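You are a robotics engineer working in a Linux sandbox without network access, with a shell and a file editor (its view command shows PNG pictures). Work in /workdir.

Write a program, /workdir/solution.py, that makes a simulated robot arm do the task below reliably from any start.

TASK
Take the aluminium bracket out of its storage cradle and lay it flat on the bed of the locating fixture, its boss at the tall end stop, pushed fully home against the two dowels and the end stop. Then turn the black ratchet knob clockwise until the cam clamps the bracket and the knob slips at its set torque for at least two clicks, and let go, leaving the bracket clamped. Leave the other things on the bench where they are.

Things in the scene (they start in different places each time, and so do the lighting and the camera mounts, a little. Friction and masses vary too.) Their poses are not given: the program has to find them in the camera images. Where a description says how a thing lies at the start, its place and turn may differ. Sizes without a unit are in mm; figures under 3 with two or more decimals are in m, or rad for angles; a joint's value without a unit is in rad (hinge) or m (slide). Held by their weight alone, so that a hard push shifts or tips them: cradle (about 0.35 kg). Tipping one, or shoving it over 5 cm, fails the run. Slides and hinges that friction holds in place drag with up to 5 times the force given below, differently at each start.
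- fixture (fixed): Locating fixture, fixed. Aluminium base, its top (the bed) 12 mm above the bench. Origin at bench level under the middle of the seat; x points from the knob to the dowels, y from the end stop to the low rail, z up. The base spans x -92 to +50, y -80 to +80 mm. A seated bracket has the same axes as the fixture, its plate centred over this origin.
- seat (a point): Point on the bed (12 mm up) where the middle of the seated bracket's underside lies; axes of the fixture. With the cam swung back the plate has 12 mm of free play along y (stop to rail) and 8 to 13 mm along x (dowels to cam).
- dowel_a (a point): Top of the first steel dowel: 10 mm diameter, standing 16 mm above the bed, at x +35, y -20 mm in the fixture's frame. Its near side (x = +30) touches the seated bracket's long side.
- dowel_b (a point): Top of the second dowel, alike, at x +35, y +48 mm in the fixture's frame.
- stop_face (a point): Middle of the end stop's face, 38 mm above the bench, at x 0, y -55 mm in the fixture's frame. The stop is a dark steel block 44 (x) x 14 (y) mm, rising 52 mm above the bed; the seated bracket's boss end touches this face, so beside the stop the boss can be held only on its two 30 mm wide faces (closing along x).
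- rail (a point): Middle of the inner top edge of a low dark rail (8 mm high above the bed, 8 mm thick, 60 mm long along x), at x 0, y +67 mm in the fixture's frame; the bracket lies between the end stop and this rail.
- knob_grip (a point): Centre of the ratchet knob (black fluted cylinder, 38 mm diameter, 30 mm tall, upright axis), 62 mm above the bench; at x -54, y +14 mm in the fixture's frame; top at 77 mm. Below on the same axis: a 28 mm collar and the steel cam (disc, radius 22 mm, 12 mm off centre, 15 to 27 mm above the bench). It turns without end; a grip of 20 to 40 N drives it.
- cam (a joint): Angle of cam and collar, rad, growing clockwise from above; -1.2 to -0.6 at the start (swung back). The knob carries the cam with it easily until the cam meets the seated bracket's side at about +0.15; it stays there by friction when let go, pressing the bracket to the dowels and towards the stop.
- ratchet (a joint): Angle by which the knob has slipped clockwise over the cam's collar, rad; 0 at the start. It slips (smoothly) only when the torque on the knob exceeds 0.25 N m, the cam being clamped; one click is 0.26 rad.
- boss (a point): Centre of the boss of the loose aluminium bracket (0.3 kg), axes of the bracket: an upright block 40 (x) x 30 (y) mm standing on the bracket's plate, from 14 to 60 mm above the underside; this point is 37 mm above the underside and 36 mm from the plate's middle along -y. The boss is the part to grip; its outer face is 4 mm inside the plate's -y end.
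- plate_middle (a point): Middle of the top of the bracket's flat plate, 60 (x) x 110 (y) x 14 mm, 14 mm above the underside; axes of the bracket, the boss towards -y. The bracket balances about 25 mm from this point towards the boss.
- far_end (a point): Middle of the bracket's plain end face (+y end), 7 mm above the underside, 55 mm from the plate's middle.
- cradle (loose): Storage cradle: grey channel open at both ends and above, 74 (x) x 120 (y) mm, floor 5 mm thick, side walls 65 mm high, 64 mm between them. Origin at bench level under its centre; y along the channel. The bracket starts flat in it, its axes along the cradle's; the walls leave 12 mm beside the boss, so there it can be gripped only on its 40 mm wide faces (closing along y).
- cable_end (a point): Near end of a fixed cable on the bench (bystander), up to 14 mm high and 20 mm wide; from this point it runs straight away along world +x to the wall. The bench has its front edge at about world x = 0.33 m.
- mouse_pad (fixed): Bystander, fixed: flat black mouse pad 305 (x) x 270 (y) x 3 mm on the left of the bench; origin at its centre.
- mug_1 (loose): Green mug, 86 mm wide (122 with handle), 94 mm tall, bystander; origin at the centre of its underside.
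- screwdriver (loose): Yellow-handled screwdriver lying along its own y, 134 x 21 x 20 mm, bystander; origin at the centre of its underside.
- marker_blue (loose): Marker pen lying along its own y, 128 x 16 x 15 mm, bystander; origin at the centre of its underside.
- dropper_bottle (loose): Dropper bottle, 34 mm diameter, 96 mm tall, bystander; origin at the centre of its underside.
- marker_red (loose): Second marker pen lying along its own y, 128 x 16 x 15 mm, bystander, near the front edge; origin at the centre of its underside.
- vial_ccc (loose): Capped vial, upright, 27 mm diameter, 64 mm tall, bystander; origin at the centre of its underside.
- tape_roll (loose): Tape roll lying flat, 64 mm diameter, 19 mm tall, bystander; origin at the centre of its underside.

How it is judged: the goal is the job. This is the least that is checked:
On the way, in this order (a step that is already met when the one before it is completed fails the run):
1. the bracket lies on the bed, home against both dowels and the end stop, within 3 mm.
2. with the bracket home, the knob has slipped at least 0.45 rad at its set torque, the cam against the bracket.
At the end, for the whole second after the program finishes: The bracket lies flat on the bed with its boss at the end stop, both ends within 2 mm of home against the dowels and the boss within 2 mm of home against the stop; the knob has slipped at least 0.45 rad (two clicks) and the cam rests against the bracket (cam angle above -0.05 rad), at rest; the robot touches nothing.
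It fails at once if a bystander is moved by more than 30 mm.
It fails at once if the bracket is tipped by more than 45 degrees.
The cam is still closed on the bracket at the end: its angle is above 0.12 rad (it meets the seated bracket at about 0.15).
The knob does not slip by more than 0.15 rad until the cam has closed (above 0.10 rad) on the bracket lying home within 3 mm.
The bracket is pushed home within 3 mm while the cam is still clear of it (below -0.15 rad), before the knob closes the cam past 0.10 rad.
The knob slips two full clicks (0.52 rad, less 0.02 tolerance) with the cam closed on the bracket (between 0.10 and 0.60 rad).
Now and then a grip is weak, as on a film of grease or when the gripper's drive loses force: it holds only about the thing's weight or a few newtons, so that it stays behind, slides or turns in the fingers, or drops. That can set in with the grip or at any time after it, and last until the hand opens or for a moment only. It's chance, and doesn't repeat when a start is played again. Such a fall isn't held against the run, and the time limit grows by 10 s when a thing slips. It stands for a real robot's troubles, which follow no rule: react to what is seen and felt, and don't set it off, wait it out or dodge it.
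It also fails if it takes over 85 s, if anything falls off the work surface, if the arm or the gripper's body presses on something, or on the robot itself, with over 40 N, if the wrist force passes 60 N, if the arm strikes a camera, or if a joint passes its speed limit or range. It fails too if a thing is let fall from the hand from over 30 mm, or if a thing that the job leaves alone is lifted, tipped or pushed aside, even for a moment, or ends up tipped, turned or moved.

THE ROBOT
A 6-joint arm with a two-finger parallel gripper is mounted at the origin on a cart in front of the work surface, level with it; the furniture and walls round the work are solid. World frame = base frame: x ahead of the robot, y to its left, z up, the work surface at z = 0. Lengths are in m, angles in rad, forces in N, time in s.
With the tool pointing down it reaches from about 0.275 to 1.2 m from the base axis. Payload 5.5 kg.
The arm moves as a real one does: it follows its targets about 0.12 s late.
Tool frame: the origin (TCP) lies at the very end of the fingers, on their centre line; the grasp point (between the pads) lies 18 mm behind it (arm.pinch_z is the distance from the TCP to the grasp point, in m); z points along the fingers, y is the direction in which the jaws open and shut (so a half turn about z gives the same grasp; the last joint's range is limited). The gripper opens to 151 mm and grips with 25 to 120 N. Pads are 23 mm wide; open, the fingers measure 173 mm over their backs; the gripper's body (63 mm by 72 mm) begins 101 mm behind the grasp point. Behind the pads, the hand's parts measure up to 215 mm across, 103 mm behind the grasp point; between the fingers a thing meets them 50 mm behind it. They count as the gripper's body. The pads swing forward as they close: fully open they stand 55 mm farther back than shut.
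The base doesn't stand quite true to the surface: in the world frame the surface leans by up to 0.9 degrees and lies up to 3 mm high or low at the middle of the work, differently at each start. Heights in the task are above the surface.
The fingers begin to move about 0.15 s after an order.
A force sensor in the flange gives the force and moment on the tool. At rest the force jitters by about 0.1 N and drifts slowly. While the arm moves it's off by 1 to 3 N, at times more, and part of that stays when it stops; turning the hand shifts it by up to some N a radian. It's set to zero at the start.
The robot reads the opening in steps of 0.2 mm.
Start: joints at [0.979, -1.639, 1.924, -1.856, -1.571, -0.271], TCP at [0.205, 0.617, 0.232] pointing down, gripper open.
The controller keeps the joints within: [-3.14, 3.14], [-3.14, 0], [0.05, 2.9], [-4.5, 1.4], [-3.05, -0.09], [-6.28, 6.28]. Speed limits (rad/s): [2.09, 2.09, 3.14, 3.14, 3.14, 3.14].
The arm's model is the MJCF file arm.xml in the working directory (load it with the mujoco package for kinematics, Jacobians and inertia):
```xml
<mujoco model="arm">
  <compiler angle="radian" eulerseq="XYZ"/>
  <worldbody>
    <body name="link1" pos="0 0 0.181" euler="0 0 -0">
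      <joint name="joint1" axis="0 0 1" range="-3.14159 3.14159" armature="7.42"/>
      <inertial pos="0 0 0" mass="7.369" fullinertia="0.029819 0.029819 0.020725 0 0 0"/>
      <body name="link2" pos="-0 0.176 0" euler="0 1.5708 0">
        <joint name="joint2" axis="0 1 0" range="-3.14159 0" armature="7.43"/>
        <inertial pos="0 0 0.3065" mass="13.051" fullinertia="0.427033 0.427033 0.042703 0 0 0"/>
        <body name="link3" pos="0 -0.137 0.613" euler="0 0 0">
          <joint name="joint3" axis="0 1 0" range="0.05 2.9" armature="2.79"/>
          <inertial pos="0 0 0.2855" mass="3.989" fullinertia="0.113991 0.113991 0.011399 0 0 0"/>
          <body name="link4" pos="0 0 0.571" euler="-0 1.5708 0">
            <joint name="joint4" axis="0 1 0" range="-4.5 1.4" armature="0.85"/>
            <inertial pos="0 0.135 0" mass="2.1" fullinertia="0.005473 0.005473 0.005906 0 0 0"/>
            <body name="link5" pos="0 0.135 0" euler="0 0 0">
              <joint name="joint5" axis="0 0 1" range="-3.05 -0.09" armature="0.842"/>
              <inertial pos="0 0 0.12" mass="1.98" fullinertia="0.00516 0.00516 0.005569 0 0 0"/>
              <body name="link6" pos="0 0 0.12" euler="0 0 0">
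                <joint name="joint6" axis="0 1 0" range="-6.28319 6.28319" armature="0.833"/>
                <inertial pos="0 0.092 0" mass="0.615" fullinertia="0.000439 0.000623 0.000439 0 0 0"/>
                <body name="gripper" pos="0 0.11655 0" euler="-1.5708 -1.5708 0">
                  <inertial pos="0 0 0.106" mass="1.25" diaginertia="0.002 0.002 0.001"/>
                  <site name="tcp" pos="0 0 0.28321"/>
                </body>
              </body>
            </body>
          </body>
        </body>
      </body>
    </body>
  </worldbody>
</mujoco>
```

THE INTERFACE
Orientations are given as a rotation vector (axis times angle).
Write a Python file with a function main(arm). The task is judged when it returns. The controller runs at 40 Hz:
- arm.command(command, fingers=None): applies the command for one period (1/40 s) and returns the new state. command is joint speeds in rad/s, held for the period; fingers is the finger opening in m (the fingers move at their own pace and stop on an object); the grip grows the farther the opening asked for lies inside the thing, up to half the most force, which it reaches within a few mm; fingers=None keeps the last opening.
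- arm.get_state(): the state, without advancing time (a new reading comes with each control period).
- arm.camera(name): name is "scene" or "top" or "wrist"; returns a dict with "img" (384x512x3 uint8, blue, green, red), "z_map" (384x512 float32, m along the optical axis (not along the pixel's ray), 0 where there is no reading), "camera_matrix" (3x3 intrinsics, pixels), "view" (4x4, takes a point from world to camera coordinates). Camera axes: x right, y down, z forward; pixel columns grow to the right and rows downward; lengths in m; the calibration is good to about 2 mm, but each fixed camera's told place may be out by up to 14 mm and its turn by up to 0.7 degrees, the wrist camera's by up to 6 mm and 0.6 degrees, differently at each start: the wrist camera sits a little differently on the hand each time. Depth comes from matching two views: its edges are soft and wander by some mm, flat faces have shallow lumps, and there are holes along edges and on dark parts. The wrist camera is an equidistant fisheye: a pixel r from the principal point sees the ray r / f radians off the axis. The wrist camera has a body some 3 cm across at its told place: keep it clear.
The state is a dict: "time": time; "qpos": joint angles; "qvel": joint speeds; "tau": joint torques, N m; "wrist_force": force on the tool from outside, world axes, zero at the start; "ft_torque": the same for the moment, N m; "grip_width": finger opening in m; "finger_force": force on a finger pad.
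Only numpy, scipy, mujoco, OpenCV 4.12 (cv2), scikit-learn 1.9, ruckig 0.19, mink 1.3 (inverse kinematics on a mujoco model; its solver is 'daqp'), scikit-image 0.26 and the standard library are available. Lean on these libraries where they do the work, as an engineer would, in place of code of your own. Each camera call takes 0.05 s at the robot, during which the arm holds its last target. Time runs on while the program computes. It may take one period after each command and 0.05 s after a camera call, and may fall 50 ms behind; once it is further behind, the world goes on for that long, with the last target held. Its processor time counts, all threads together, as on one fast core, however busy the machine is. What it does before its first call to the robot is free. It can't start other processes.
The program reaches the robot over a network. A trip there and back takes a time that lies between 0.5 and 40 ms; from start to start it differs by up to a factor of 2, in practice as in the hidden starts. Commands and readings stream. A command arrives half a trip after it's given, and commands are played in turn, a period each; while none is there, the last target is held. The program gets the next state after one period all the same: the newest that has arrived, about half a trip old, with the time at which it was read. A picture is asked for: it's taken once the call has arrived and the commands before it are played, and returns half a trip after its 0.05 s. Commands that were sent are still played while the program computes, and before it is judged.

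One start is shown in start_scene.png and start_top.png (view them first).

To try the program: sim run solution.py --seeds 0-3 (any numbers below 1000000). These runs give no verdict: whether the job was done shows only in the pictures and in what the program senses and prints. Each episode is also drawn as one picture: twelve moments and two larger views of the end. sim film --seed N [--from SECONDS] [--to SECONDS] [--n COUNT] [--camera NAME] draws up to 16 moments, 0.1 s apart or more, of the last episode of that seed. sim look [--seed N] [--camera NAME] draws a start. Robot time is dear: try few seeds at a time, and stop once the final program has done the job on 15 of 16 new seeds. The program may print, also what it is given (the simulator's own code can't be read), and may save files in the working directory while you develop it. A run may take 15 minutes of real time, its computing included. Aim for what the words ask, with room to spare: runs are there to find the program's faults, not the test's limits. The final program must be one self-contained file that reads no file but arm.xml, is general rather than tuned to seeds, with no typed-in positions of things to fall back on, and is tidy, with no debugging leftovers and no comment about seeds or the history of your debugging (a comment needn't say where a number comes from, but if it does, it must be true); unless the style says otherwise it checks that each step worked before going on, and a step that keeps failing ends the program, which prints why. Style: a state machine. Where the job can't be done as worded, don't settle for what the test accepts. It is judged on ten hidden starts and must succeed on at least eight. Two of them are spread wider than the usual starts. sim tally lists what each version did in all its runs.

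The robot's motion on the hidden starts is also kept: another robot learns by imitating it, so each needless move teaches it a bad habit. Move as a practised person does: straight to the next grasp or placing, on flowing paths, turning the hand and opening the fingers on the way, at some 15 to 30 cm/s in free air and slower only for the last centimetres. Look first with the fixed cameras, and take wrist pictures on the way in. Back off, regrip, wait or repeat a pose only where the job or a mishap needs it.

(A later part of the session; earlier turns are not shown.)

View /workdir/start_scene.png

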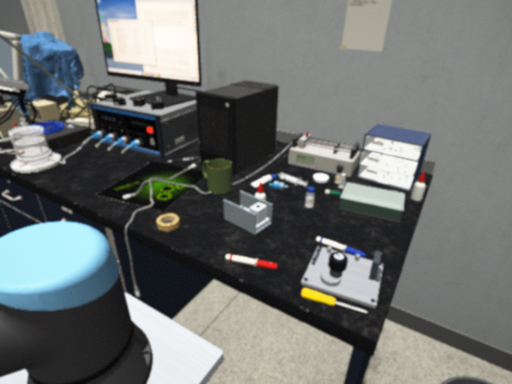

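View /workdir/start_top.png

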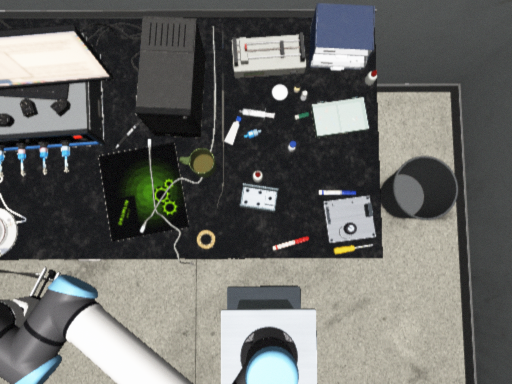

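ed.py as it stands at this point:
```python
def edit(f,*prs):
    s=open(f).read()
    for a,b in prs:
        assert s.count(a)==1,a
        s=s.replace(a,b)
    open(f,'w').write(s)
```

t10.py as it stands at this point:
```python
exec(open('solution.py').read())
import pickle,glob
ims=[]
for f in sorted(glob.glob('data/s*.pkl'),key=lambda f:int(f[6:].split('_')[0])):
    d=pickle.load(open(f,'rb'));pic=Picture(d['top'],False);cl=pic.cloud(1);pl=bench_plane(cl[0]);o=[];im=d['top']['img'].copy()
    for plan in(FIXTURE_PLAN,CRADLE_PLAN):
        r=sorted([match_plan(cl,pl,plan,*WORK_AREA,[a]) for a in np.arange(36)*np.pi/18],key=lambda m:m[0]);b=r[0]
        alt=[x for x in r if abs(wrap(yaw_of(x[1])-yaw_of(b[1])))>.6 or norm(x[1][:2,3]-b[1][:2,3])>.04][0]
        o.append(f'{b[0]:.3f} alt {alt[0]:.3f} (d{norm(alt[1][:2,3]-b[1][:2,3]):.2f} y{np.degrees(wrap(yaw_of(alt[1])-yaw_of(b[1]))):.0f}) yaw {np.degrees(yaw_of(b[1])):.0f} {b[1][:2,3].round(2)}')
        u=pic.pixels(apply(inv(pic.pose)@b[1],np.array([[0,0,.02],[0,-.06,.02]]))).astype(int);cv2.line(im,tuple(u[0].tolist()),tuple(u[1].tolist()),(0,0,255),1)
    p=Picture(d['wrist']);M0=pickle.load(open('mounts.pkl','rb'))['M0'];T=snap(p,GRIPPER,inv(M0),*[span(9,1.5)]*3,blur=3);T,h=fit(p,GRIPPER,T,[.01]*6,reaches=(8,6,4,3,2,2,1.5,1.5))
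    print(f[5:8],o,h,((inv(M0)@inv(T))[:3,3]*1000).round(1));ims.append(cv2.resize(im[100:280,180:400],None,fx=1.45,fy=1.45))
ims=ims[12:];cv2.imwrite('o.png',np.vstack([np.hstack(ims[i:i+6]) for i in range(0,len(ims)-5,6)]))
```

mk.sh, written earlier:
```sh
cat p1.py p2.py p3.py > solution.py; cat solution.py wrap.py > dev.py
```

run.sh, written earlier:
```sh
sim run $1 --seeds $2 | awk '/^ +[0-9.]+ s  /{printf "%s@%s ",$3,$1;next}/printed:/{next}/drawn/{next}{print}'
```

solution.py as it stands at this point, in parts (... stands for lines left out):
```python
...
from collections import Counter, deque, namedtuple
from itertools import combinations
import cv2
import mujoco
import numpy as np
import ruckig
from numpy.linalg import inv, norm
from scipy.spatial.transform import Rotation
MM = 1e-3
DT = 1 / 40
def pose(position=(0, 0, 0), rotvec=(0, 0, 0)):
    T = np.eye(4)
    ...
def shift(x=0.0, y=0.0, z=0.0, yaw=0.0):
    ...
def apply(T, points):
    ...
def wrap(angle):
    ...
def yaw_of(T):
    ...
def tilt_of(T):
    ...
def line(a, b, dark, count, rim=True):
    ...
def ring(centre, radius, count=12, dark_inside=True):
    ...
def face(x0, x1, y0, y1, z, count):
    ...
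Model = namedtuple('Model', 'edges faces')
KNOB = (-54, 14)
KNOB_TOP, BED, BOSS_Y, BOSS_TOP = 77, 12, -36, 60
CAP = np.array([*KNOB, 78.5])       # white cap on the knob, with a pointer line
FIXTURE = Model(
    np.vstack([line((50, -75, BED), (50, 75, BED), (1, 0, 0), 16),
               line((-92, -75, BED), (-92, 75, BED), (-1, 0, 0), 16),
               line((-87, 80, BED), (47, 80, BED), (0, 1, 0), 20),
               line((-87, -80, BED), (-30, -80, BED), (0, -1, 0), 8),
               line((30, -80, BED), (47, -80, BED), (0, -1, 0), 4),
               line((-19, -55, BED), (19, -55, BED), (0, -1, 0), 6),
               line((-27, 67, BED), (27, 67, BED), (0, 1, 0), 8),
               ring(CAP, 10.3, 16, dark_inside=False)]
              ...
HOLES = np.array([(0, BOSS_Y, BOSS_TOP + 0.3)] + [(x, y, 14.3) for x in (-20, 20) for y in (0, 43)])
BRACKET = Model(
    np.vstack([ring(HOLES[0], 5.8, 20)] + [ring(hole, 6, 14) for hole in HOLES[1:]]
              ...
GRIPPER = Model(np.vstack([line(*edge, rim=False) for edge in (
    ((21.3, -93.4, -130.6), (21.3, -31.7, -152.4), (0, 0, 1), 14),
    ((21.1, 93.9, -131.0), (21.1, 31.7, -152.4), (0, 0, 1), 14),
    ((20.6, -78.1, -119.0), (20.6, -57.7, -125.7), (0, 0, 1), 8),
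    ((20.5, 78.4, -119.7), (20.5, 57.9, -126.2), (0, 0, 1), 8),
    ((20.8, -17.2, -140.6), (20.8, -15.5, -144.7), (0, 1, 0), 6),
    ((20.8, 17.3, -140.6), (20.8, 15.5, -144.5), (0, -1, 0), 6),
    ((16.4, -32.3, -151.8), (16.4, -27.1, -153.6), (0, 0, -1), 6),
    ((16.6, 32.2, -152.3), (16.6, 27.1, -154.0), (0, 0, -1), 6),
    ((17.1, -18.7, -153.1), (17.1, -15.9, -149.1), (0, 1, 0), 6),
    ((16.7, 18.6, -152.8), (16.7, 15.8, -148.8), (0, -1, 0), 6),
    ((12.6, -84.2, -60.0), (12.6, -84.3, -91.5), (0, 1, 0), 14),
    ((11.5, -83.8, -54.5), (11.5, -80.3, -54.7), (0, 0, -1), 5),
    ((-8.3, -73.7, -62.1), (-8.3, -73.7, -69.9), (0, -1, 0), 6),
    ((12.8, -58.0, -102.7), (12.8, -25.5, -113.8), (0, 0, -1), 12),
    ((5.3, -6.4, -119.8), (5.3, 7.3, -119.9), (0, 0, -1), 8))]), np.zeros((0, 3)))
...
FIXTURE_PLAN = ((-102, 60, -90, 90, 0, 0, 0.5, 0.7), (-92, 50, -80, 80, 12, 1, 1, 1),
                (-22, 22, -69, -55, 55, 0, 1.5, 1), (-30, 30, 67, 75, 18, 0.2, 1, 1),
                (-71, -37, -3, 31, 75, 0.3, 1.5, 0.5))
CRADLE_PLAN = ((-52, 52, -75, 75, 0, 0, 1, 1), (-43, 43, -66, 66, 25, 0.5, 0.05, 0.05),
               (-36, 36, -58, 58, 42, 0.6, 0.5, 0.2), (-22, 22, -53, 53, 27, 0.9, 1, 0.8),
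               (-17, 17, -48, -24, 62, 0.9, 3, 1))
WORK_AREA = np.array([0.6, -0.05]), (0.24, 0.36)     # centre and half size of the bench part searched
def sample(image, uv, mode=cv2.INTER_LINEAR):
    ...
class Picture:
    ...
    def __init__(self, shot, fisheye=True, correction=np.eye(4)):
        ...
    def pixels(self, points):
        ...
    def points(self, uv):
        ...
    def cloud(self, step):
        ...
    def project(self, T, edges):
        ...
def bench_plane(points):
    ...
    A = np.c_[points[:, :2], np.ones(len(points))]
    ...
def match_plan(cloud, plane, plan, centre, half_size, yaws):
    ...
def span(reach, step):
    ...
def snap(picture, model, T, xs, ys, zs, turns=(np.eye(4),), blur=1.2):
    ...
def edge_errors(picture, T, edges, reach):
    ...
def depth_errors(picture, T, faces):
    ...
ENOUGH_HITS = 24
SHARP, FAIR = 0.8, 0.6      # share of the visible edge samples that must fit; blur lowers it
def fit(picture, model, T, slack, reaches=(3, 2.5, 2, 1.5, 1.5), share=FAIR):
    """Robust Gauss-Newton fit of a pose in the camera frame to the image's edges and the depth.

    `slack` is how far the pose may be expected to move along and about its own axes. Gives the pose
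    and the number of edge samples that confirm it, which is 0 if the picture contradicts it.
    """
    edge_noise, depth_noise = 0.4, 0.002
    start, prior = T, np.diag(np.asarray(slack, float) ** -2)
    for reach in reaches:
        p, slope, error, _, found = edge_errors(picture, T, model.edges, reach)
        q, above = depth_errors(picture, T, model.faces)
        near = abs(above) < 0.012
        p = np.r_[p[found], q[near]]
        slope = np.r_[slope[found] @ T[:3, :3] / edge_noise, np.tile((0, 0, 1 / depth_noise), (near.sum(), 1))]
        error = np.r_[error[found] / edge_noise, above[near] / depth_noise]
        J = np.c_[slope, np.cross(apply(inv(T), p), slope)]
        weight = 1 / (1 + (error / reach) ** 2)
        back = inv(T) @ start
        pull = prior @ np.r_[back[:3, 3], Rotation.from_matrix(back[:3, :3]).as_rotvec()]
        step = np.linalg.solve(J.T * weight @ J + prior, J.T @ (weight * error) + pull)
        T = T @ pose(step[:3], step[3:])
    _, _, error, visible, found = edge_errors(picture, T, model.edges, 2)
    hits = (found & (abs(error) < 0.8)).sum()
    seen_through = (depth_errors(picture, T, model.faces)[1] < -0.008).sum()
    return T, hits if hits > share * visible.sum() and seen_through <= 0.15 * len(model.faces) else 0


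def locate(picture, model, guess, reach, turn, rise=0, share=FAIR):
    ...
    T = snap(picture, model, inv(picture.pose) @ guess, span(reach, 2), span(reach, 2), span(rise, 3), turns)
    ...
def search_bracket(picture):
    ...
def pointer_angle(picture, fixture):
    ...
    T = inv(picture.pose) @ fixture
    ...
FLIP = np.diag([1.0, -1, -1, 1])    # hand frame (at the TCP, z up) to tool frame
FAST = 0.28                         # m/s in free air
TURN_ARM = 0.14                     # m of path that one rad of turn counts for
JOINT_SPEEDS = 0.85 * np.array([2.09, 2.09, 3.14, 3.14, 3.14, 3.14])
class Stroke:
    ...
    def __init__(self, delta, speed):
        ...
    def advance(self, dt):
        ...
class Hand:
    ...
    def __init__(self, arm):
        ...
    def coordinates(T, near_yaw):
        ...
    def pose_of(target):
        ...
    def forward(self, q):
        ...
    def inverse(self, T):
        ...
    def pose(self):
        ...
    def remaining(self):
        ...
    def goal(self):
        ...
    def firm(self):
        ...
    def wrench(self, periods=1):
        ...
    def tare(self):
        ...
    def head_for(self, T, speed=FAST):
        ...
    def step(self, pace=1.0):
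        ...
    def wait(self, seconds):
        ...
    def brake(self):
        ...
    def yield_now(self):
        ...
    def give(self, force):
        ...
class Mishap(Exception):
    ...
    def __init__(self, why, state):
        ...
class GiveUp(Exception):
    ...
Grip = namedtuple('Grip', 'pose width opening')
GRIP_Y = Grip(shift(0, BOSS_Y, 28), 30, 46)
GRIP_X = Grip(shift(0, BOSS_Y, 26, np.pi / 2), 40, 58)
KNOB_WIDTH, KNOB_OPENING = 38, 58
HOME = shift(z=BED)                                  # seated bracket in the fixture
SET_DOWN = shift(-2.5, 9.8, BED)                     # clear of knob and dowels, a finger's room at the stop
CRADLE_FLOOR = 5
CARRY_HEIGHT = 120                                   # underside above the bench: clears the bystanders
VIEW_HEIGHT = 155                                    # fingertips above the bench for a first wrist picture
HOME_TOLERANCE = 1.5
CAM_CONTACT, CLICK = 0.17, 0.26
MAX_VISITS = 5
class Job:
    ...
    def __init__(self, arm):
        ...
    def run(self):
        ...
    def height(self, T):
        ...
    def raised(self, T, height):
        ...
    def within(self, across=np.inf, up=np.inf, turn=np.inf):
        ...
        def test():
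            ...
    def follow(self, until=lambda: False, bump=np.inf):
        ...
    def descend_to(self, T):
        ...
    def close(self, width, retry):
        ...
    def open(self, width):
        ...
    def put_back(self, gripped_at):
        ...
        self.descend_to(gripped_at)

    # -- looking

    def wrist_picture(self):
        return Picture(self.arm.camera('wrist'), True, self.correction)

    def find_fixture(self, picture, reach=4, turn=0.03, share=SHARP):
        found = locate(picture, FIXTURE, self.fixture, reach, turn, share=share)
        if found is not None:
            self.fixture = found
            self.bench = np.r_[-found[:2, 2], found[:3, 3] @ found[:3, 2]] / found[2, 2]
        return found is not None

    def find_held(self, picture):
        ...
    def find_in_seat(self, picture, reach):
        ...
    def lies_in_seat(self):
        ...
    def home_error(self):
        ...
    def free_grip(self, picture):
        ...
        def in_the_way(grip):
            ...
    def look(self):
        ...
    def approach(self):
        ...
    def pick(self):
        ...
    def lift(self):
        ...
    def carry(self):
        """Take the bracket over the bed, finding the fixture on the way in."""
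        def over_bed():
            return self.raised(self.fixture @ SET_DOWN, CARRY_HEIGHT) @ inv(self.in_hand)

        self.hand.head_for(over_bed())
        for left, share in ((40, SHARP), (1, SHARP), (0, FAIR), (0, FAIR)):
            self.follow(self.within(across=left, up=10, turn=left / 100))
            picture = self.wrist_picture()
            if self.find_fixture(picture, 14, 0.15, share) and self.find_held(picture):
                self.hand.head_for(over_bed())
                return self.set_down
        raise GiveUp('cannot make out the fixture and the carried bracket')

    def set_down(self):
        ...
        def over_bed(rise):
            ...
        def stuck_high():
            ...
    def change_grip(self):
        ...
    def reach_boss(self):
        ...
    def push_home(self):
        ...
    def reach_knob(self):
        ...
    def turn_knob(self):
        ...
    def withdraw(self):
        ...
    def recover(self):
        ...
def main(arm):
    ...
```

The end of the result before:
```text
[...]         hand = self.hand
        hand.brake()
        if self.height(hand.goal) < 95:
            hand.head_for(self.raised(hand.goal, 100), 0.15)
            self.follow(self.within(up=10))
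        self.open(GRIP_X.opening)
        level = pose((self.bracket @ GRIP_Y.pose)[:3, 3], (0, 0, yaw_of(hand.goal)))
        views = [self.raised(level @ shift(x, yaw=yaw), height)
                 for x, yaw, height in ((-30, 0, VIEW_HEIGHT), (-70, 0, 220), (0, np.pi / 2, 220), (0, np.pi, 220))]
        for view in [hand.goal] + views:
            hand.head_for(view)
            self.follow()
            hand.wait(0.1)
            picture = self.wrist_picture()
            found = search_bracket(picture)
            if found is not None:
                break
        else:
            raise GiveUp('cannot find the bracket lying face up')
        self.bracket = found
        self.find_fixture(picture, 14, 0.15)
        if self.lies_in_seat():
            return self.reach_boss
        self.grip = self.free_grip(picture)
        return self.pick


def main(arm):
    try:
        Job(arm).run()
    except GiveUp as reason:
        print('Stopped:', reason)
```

```bash
cd /workdir; python - <<'E'
from ed import edit
edit('p1.py',('''        step = np.linalg.solve(J.T * weight @ J + prior, J.T @ (weight * error) + pull)
''','''        covariance = inv(J.T * weight @ J + prior)
        step = covariance @ (J.T @ (weight * error) + pull)
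'''),
('''    return T, hits if hits > share * visible.sum() and seen_through <= 0.15 * len(model.faces) else 0
''','''    pinned = np.sqrt(np.trace(covariance[:2, :2])) < MM
    agrees = hits > share * visible.sum() and seen_through <= 0.15 * len(model.faces)
    return T, hits if pinned and agrees else 0
'''),
('which is 0 if the picture contradicts it.','0 if the picture contradicts it or leaves it open.'))
edit('p3.py',('for left, share in ((40, SHARP), (1, SHARP), (0, FAIR), (0, FAIR)):','for left, reach, share in ((40, 14, SHARP), (1, 14, SHARP), (0, 14, FAIR), (0, 30, FAIR)):'),
('self.find_fixture(picture, 14, 0.15, share) and','self.find_fixture(picture, reach, 0.15, share) and'),
('reach=4, turn=0.03, share=SHARP','reach=6, turn=0.03, share=SHARP'))
E
sh mk.sh; OMP_NUM_THREADS=1 python t10.py | awk '{print $(NF-3),$(NF-4)}' | tr '\n' ';' | cut -c1-500; echo; sh run.sh solution.py 200-207
```

```text
124 ]'];[ 124;[ 125;0.2 [;[ 123;[ 123;124 ]'];123 0.05]'];[ 125;[ 125;[ 125;121 ]'];124 -0.21]'];[ 125;[ 124;[ 124;122 -0.03]'];[ 124;125 -0.31]'];122 -0.02]'];[ 125;[ 97;123 -0.18]'];[ 124;124 0.03]'];[ 125;[1.9 123;[ 124;1.6 [;123 -0.06]'];[ 125;125 0.05]'];[ 123;124 0.02]'];124 -0.08]'];[ 106;

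seed 200: ran (19.63 s, 0.33 s of it while the program computed)
  peaks (forces smoothed over 0.04 s; joint_speed as a share of its limit): {'wrist_N': 16.89, 'joint_speed': 0.63}
look@0.0 approach@0.0 pick@4.0 lift@5.2 carry@6.2 set_down@7.5 change_grip@9.4 reach_boss@9.9 push_home@11.6 reach_knob@13.0 turn_knob@14.7 withdraw@17.4     Done: bracket 0.2 mm from home, knob slipped 3.3 clicks.
seed 201: ran (18.84 s, 0.27 s of it while the program computed)
  peaks (forces smoothed over 0.04 s; joint_speed as a share of its limit): {'wrist_N': 21.04, 'joint_speed': 0.63}
look@0.0 approach@0.0 pick@2.8 lift@4.2 carry@5.2 set_down@6.0 change_grip@8.1 reach_boss@8.6 push_home@10.3 reach_knob@11.7 turn_knob@13.4 withdraw@16.6     Done: bracket 0.1 mm from home, knob slipped 3.1 clicks.
seed 202: ran (18.92 s, 0.06 s of it while the program computed)
  peaks (forces smoothed over 0.04 s; joint_speed as a share of its limit): {'wrist_N': 15.72, 'joint_speed': 0.63}
look@0.0 approach@0.0 pick@2.7 lift@4.1 carry@5.1 set_down@6.2 change_grip@8.3 reach_boss@8.8 push_home@10.5 reach_knob@12.0 turn_knob@13.7 withdraw@16.7     Done: bracket 0.2 mm from home, knob slipped 3.2 clicks.
seed 203: ran (19.27 s, 0.14 s of it while the program computed)
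  peaks (forces smoothed over 0.04 s; joint_speed as a share of its limit): {'wrist_N': 14.56, 'joint_speed': 0.63}
look@0.0 approach@0.0 pick@3.0 lift@4.5 carry@5.5 set_down@6.8 change_grip@8.7 reach_boss@9.2 push_home@10.8 reach_knob@12.7 turn_knob@14.4 withdraw@17.1     Done: bracket 0.3 mm from home, knob slipped 3.1 clicks.
seed 204: ran (18.77 s, 0.11 s of it while the program computed)
  peaks (forces smoothed over 0.04 s; joint_speed as a share of its limit): {'wrist_N': 14.81, 'joint_speed': 0.63}
look@0.0 approach@0.0 pick@3.2 lift@4.5 carry@5.5 set_down@6.3 change_grip@8.4 reach_boss@8.9 push_home@10.6 reach_knob@11.8 turn_knob@13.5 withdraw@16.5     Done: bracket 0.2 mm from home, knob slipped 3.0 clicks.
seed 205: ran (19.28 s, 0.22 s of it while the program computed)
  peaks (forces smoothed over 0.04 s; joint_speed as a share of its limit): {'wrist_N': 16.49, 'joint_speed': 0.63}
look@0.0 approach@0.0 pick@2.9 lift@4.3 carry@5.3 set_down@6.3 change_grip@8.4 reach_boss@8.8 push_home@10.5 reach_knob@12.7 turn_knob@14.4 withdraw@17.1     Done: bracket 0.3 mm from home, knob slipped 3.2 clicks.
seed 206: ran (20.28 s, 0.2 s of it while the program computed)
  peaks (forces smoothed over 0.04 s; joint_speed as a share of its limit): {'wrist_N': 21.14, 'joint_speed': 0.63}
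look@0.0 approach@0.0 pick@4.1 lift@5.2 carry@6.2 set_down@7.6 change_grip@9.6 reach_boss@10.1 push_home@11.8 reach_knob@13.2 turn_knob@14.9 withdraw@18.0     Done: bracket 0.1 mm from home, knob slipped 3.0 clicks.
seed 207: ran (18.67 s, 0.12 s of it while the program computed)
  peaks (forces smoothed over 0.04 s; joint_speed as a share of its limit): {'wrist_N': 15.37, 'joint_speed': 0.63}
look@0.0 approach@0.0 pick@2.5 lift@3.9 carry@4.9 set_down@6.1 change_grip@8.1 reach_boss@8.6 push_home@10.4 reach_knob@11.8 turn_knob@13.6 withdraw@16.4     Done: bracket 0.1 mm from home, knob slipped 3.1 clicks.
8 run
```

```bash
cd /workdir; sh run.sh solution.py 208-215; sim tally | tail -30; python - <<'E'
import cv2,glob,numpy as np,os
ims=[]
for s in range(200,216):
    f=max(glob.glob(f'pics/film_*_{s}.png'),key=os.path.getmtime);im=cv2.imread(f)
    ims.append(np.hstack([cv2.resize(im[675:,100:500],(240,270)),cv2.resize(im[775:1010,830:1070],(250,270))]))
cv2.imwrite('o.png',np.vstack([np.hstack(ims[i:i+4]) for i in range(0,16,4)]))
E
```

View /workdir/o.png

```text
seed 208: ran (19.02 s, 0.2 s of it while the program computed)
  peaks (forces smoothed over 0.04 s; joint_speed as a share of its limit): {'wrist_N': 18.05, 'joint_speed': 0.63}
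look@0.0 approach@0.0 pick@3.1 lift@4.4 carry@5.4 set_down@6.4 change_grip@8.4 reach_boss@8.9 push_home@10.6 reach_knob@12.1 turn_knob@13.8 withdraw@16.8     Done: bracket 0.2 mm from home, knob slipped 3.1 clicks.
seed 209: ran (20.18 s, 0.09 s of it while the program computed)
  peaks (forces smoothed over 0.04 s; joint_speed as a share of its limit): {'wrist_N': 15.91, 'joint_speed': 0.63}
look@0.0 approach@0.0 pick@3.7 lift@5.0 carry@6.0 set_down@6.8 change_grip@8.9 reach_boss@9.4 push_home@11.1 reach_knob@13.3 turn_knob@15.1 withdraw@18.0     Done: bracket 0.1 mm from home, knob slipped 3.0 clicks.
seed 210: ran (20.82 s, 0.08 s of it while the program computed)
  peaks (forces smoothed over 0.04 s; joint_speed as a share of its limit): {'wrist_N': 21.11, 'joint_speed': 0.63}
look@0.0 approach@0.0 pick@4.3 lift@5.5 carry@6.5 set_down@8.0 change_grip@9.9 reach_boss@10.4 push_home@12.1 reach_knob@14.2 turn_knob@15.9 withdraw@18.6     Done: bracket 0.1 mm from home, knob slipped 3.0 clicks.
seed 211: ran (19.35 s, 0.09 s of it while the program computed)
  peaks (forces smoothed over 0.04 s; joint_speed as a share of its limit): {'wrist_N': 21.22, 'joint_speed': 0.63}
look@0.0 approach@0.0 pick@3.5 lift@4.7 carry@5.7 set_down@7.0 change_grip@9.1 reach_boss@9.6 push_home@11.3 reach_knob@12.7 turn_knob@14.4 withdraw@17.1     Done: bracket 0.2 mm from home, knob slipped 3.2 clicks.
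seed 212: ran (20.53 s, 0.07 s of it while the program computed)
  peaks (forces smoothed over 0.04 s; joint_speed as a share of its limit): {'wrist_N': 14.52, 'joint_speed': 0.63}
look@0.0 approach@0.0 pick@4.3 lift@5.4 carry@6.4 set_down@8.1 change_grip@10.0 reach_boss@10.5 push_home@12.2 reach_knob@13.7 turn_knob@15.4 withdraw@18.3     Done: bracket 0.3 mm from home, knob slipped 3.1 clicks.
seed 213: ran (18.52 s, 0.07 s of it while the program computed)
  peaks (forces smoothed over 0.04 s; joint_speed as a share of its limit): {'wrist_N': 17.69, 'joint_speed': 0.63}
look@0.0 approach@0.0 pick@2.8 lift@4.2 carry@5.2 set_down@6.1 change_grip@8.2 reach_boss@8.7 push_home@10.4 reach_knob@11.8 turn_knob@13.6 withdraw@16.3     Done: bracket 0.1 mm from home, knob slipped 3.0 clicks.
seed 214: ran (18.7 s, 0.12 s of it while the program computed)
  peaks (forces smoothed over 0.04 s; joint_speed as a share of its limit): {'wrist_N': 19.09, 'joint_speed': 0.63}
look@0.0 approach@0.0 pick@3.1 lift@4.4 carry@5.4 set_down@6.2 change_grip@8.3 reach_boss@8.8 push_home@10.5 reach_knob@12.0 turn_knob@13.7 withdraw@16.5     Done: bracket 0.2 mm from home, knob slipped 3.2 clicks.
seed 215: ran (18.86 s, 0.21 s of it while the program computed)
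  peaks (forces smoothed over 0.04 s; joint_speed as a share of its limit): {'wrist_N': 15.33, 'joint_speed': 0.63}
look@0.0 approach@0.0 pick@3.0 lift@4.4 carry@5.4 set_down@6.3 change_grip@8.4 reach_boss@8.9 push_home@10.6 reach_knob@12.1 turn_knob@13.8 withdraw@16.6     Done: bracket 0.2 mm from home, knob slipped 3.2 clicks.
8 run
versions 1-6: 44 runs
version 7, dev.py: 8 runs, on seeds 4-11; peak wrist force 22 N, highest fall 0 mm, largest shift of a thing to be left alone 0 mm
version 8, inj.py: 2 runs, on seeds 12-13; peak wrist force 8 N, highest fall 26 mm, largest shift of a thing to be left alone 157 mm
version 9, inj.py: 2 runs, on seeds 14-15; peak wrist force 22 N, highest fall 39 mm, largest shift of a thing to be left alone 2 mm
version 10, inj.py: 2 runs, on seeds 16-17; peak wrist force 18 N, highest fall 85 mm, largest shift of a thing to be left alone 0 mm
version 11, inj.py: 2 runs, on seeds 15,18; peak wrist force 23 N, highest fall 30 mm, largest shift of a thing to be left alone 5 mm
version 12, inj.py: 1 runs, on seeds 13; peak wrist force 8 N, highest fall 19 mm, largest shift of a thing to be left alone 2 mm
version 13, inj.py: 1 runs, on seeds 19; peak wrist force 16 N, highest fall 0 mm, largest shift of a thing to be left alone 0 mm
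version 14, inj.py: 1 runs, on seeds 20; peak wrist force 29 N, highest fall 0 mm, largest shift of a thing to be left alone 0 mm
version 15, dev.py: 6 runs, on seeds 21-24,106,109; peak wrist force 20 N, highest fall 0 mm, largest shift of a thing to be left alone 0 mm
version 16, inj.py: 1 runs, on seeds 14; peak wrist force 24 N, highest fall 35 mm, largest shift of a thing to be left alone 3 mm
version 17, inj2.py: 1 runs, on seeds 25; peak wrist force 24 N, highest fall 0 mm, largest shift of a thing to be left alone 0 mm
version 18, solution.py as it stands: 16 runs, on seeds 200-215; peak wrist force 21 N, highest fall 0 mm, largest shift of a thing to be left alone 0 mm
```

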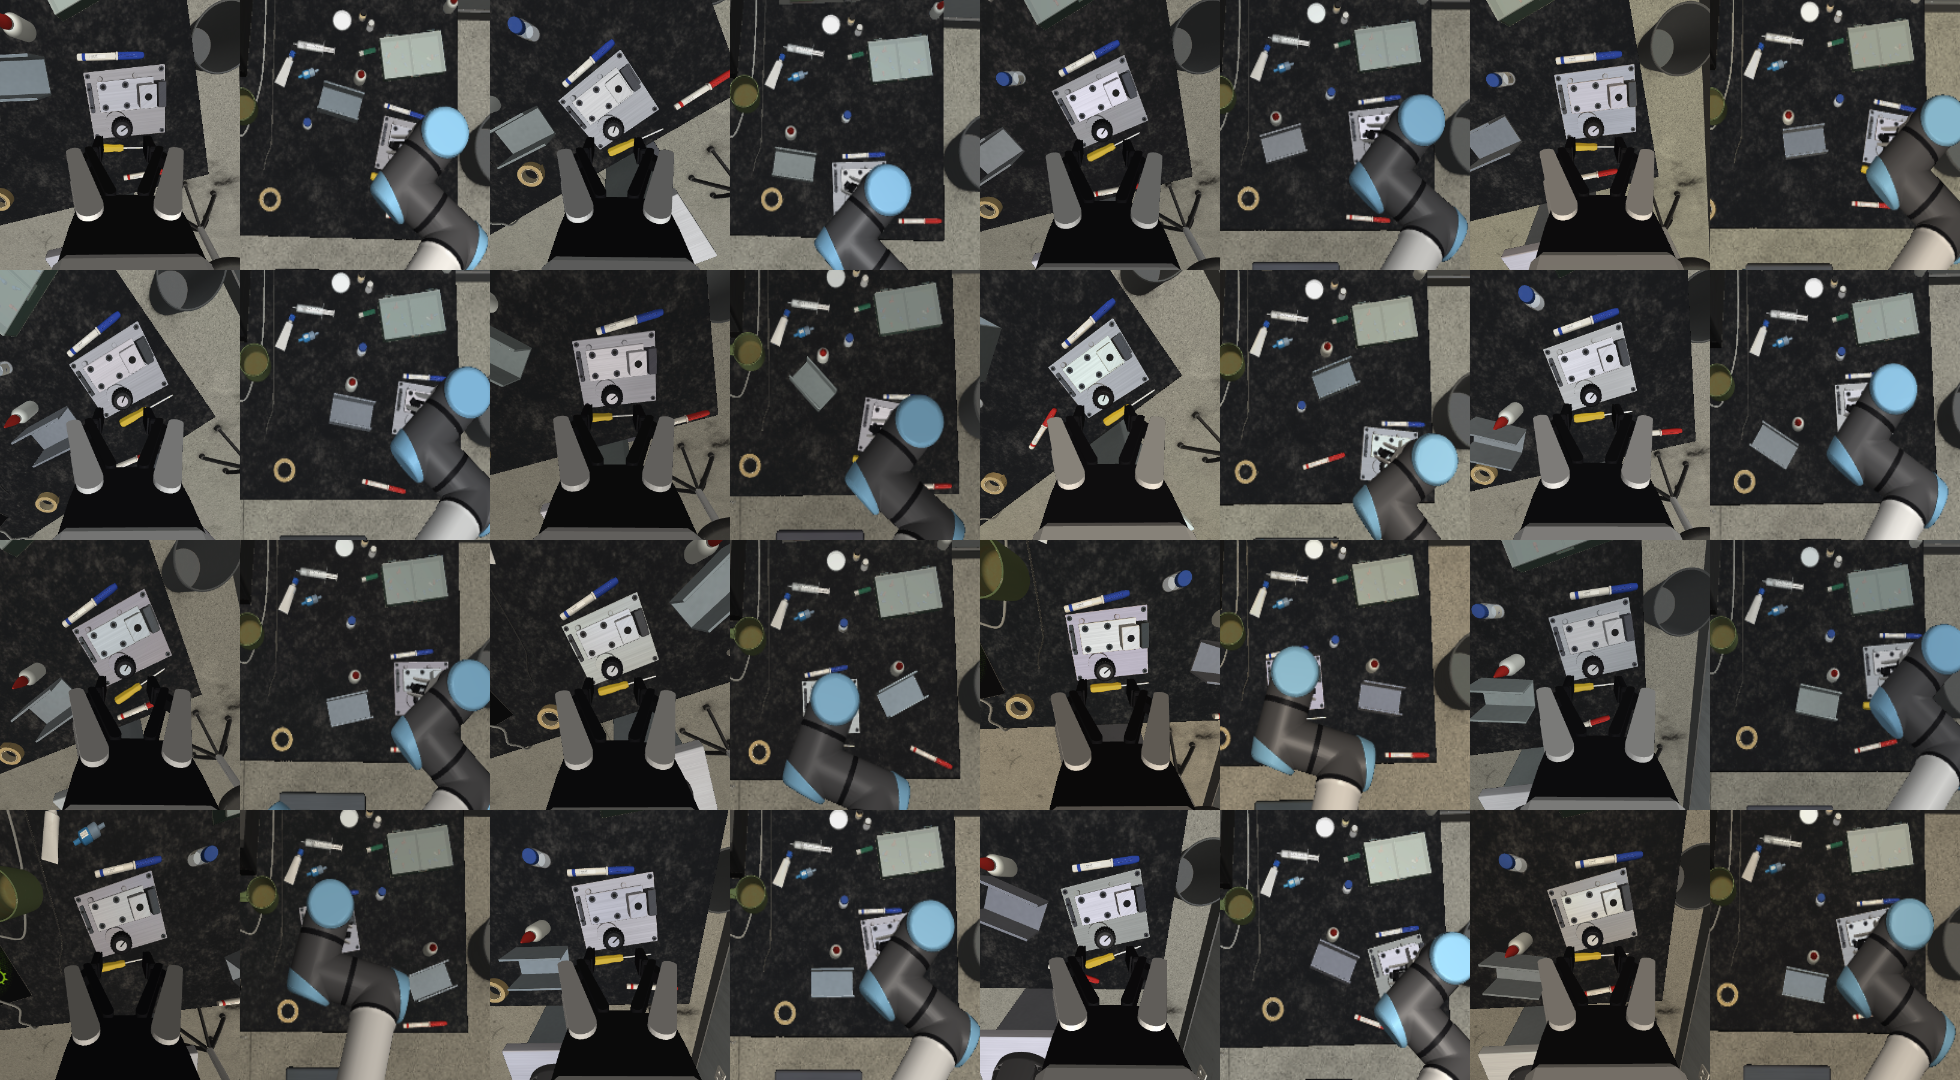

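```bash
cd /workdir; find . -maxdepth 1 -mindepth 1 ! -name solution.py ! -name arm.xml ! -name 'start_*.png' ! -name pics -exec rm -rf {} +; ls; grep -n -i 'seed\|pickle\|debug' solution.py; sim tally | tail -1
```

```text
arm.xml
pics
solution.py
start_scene.png
start_top.png
version 18, solution.py as it stands: 16 runs, on seeds 200-215; peak wrist force 21 N, highest fall 0 mm, largest shift of a thing to be left alone 0 mm
```

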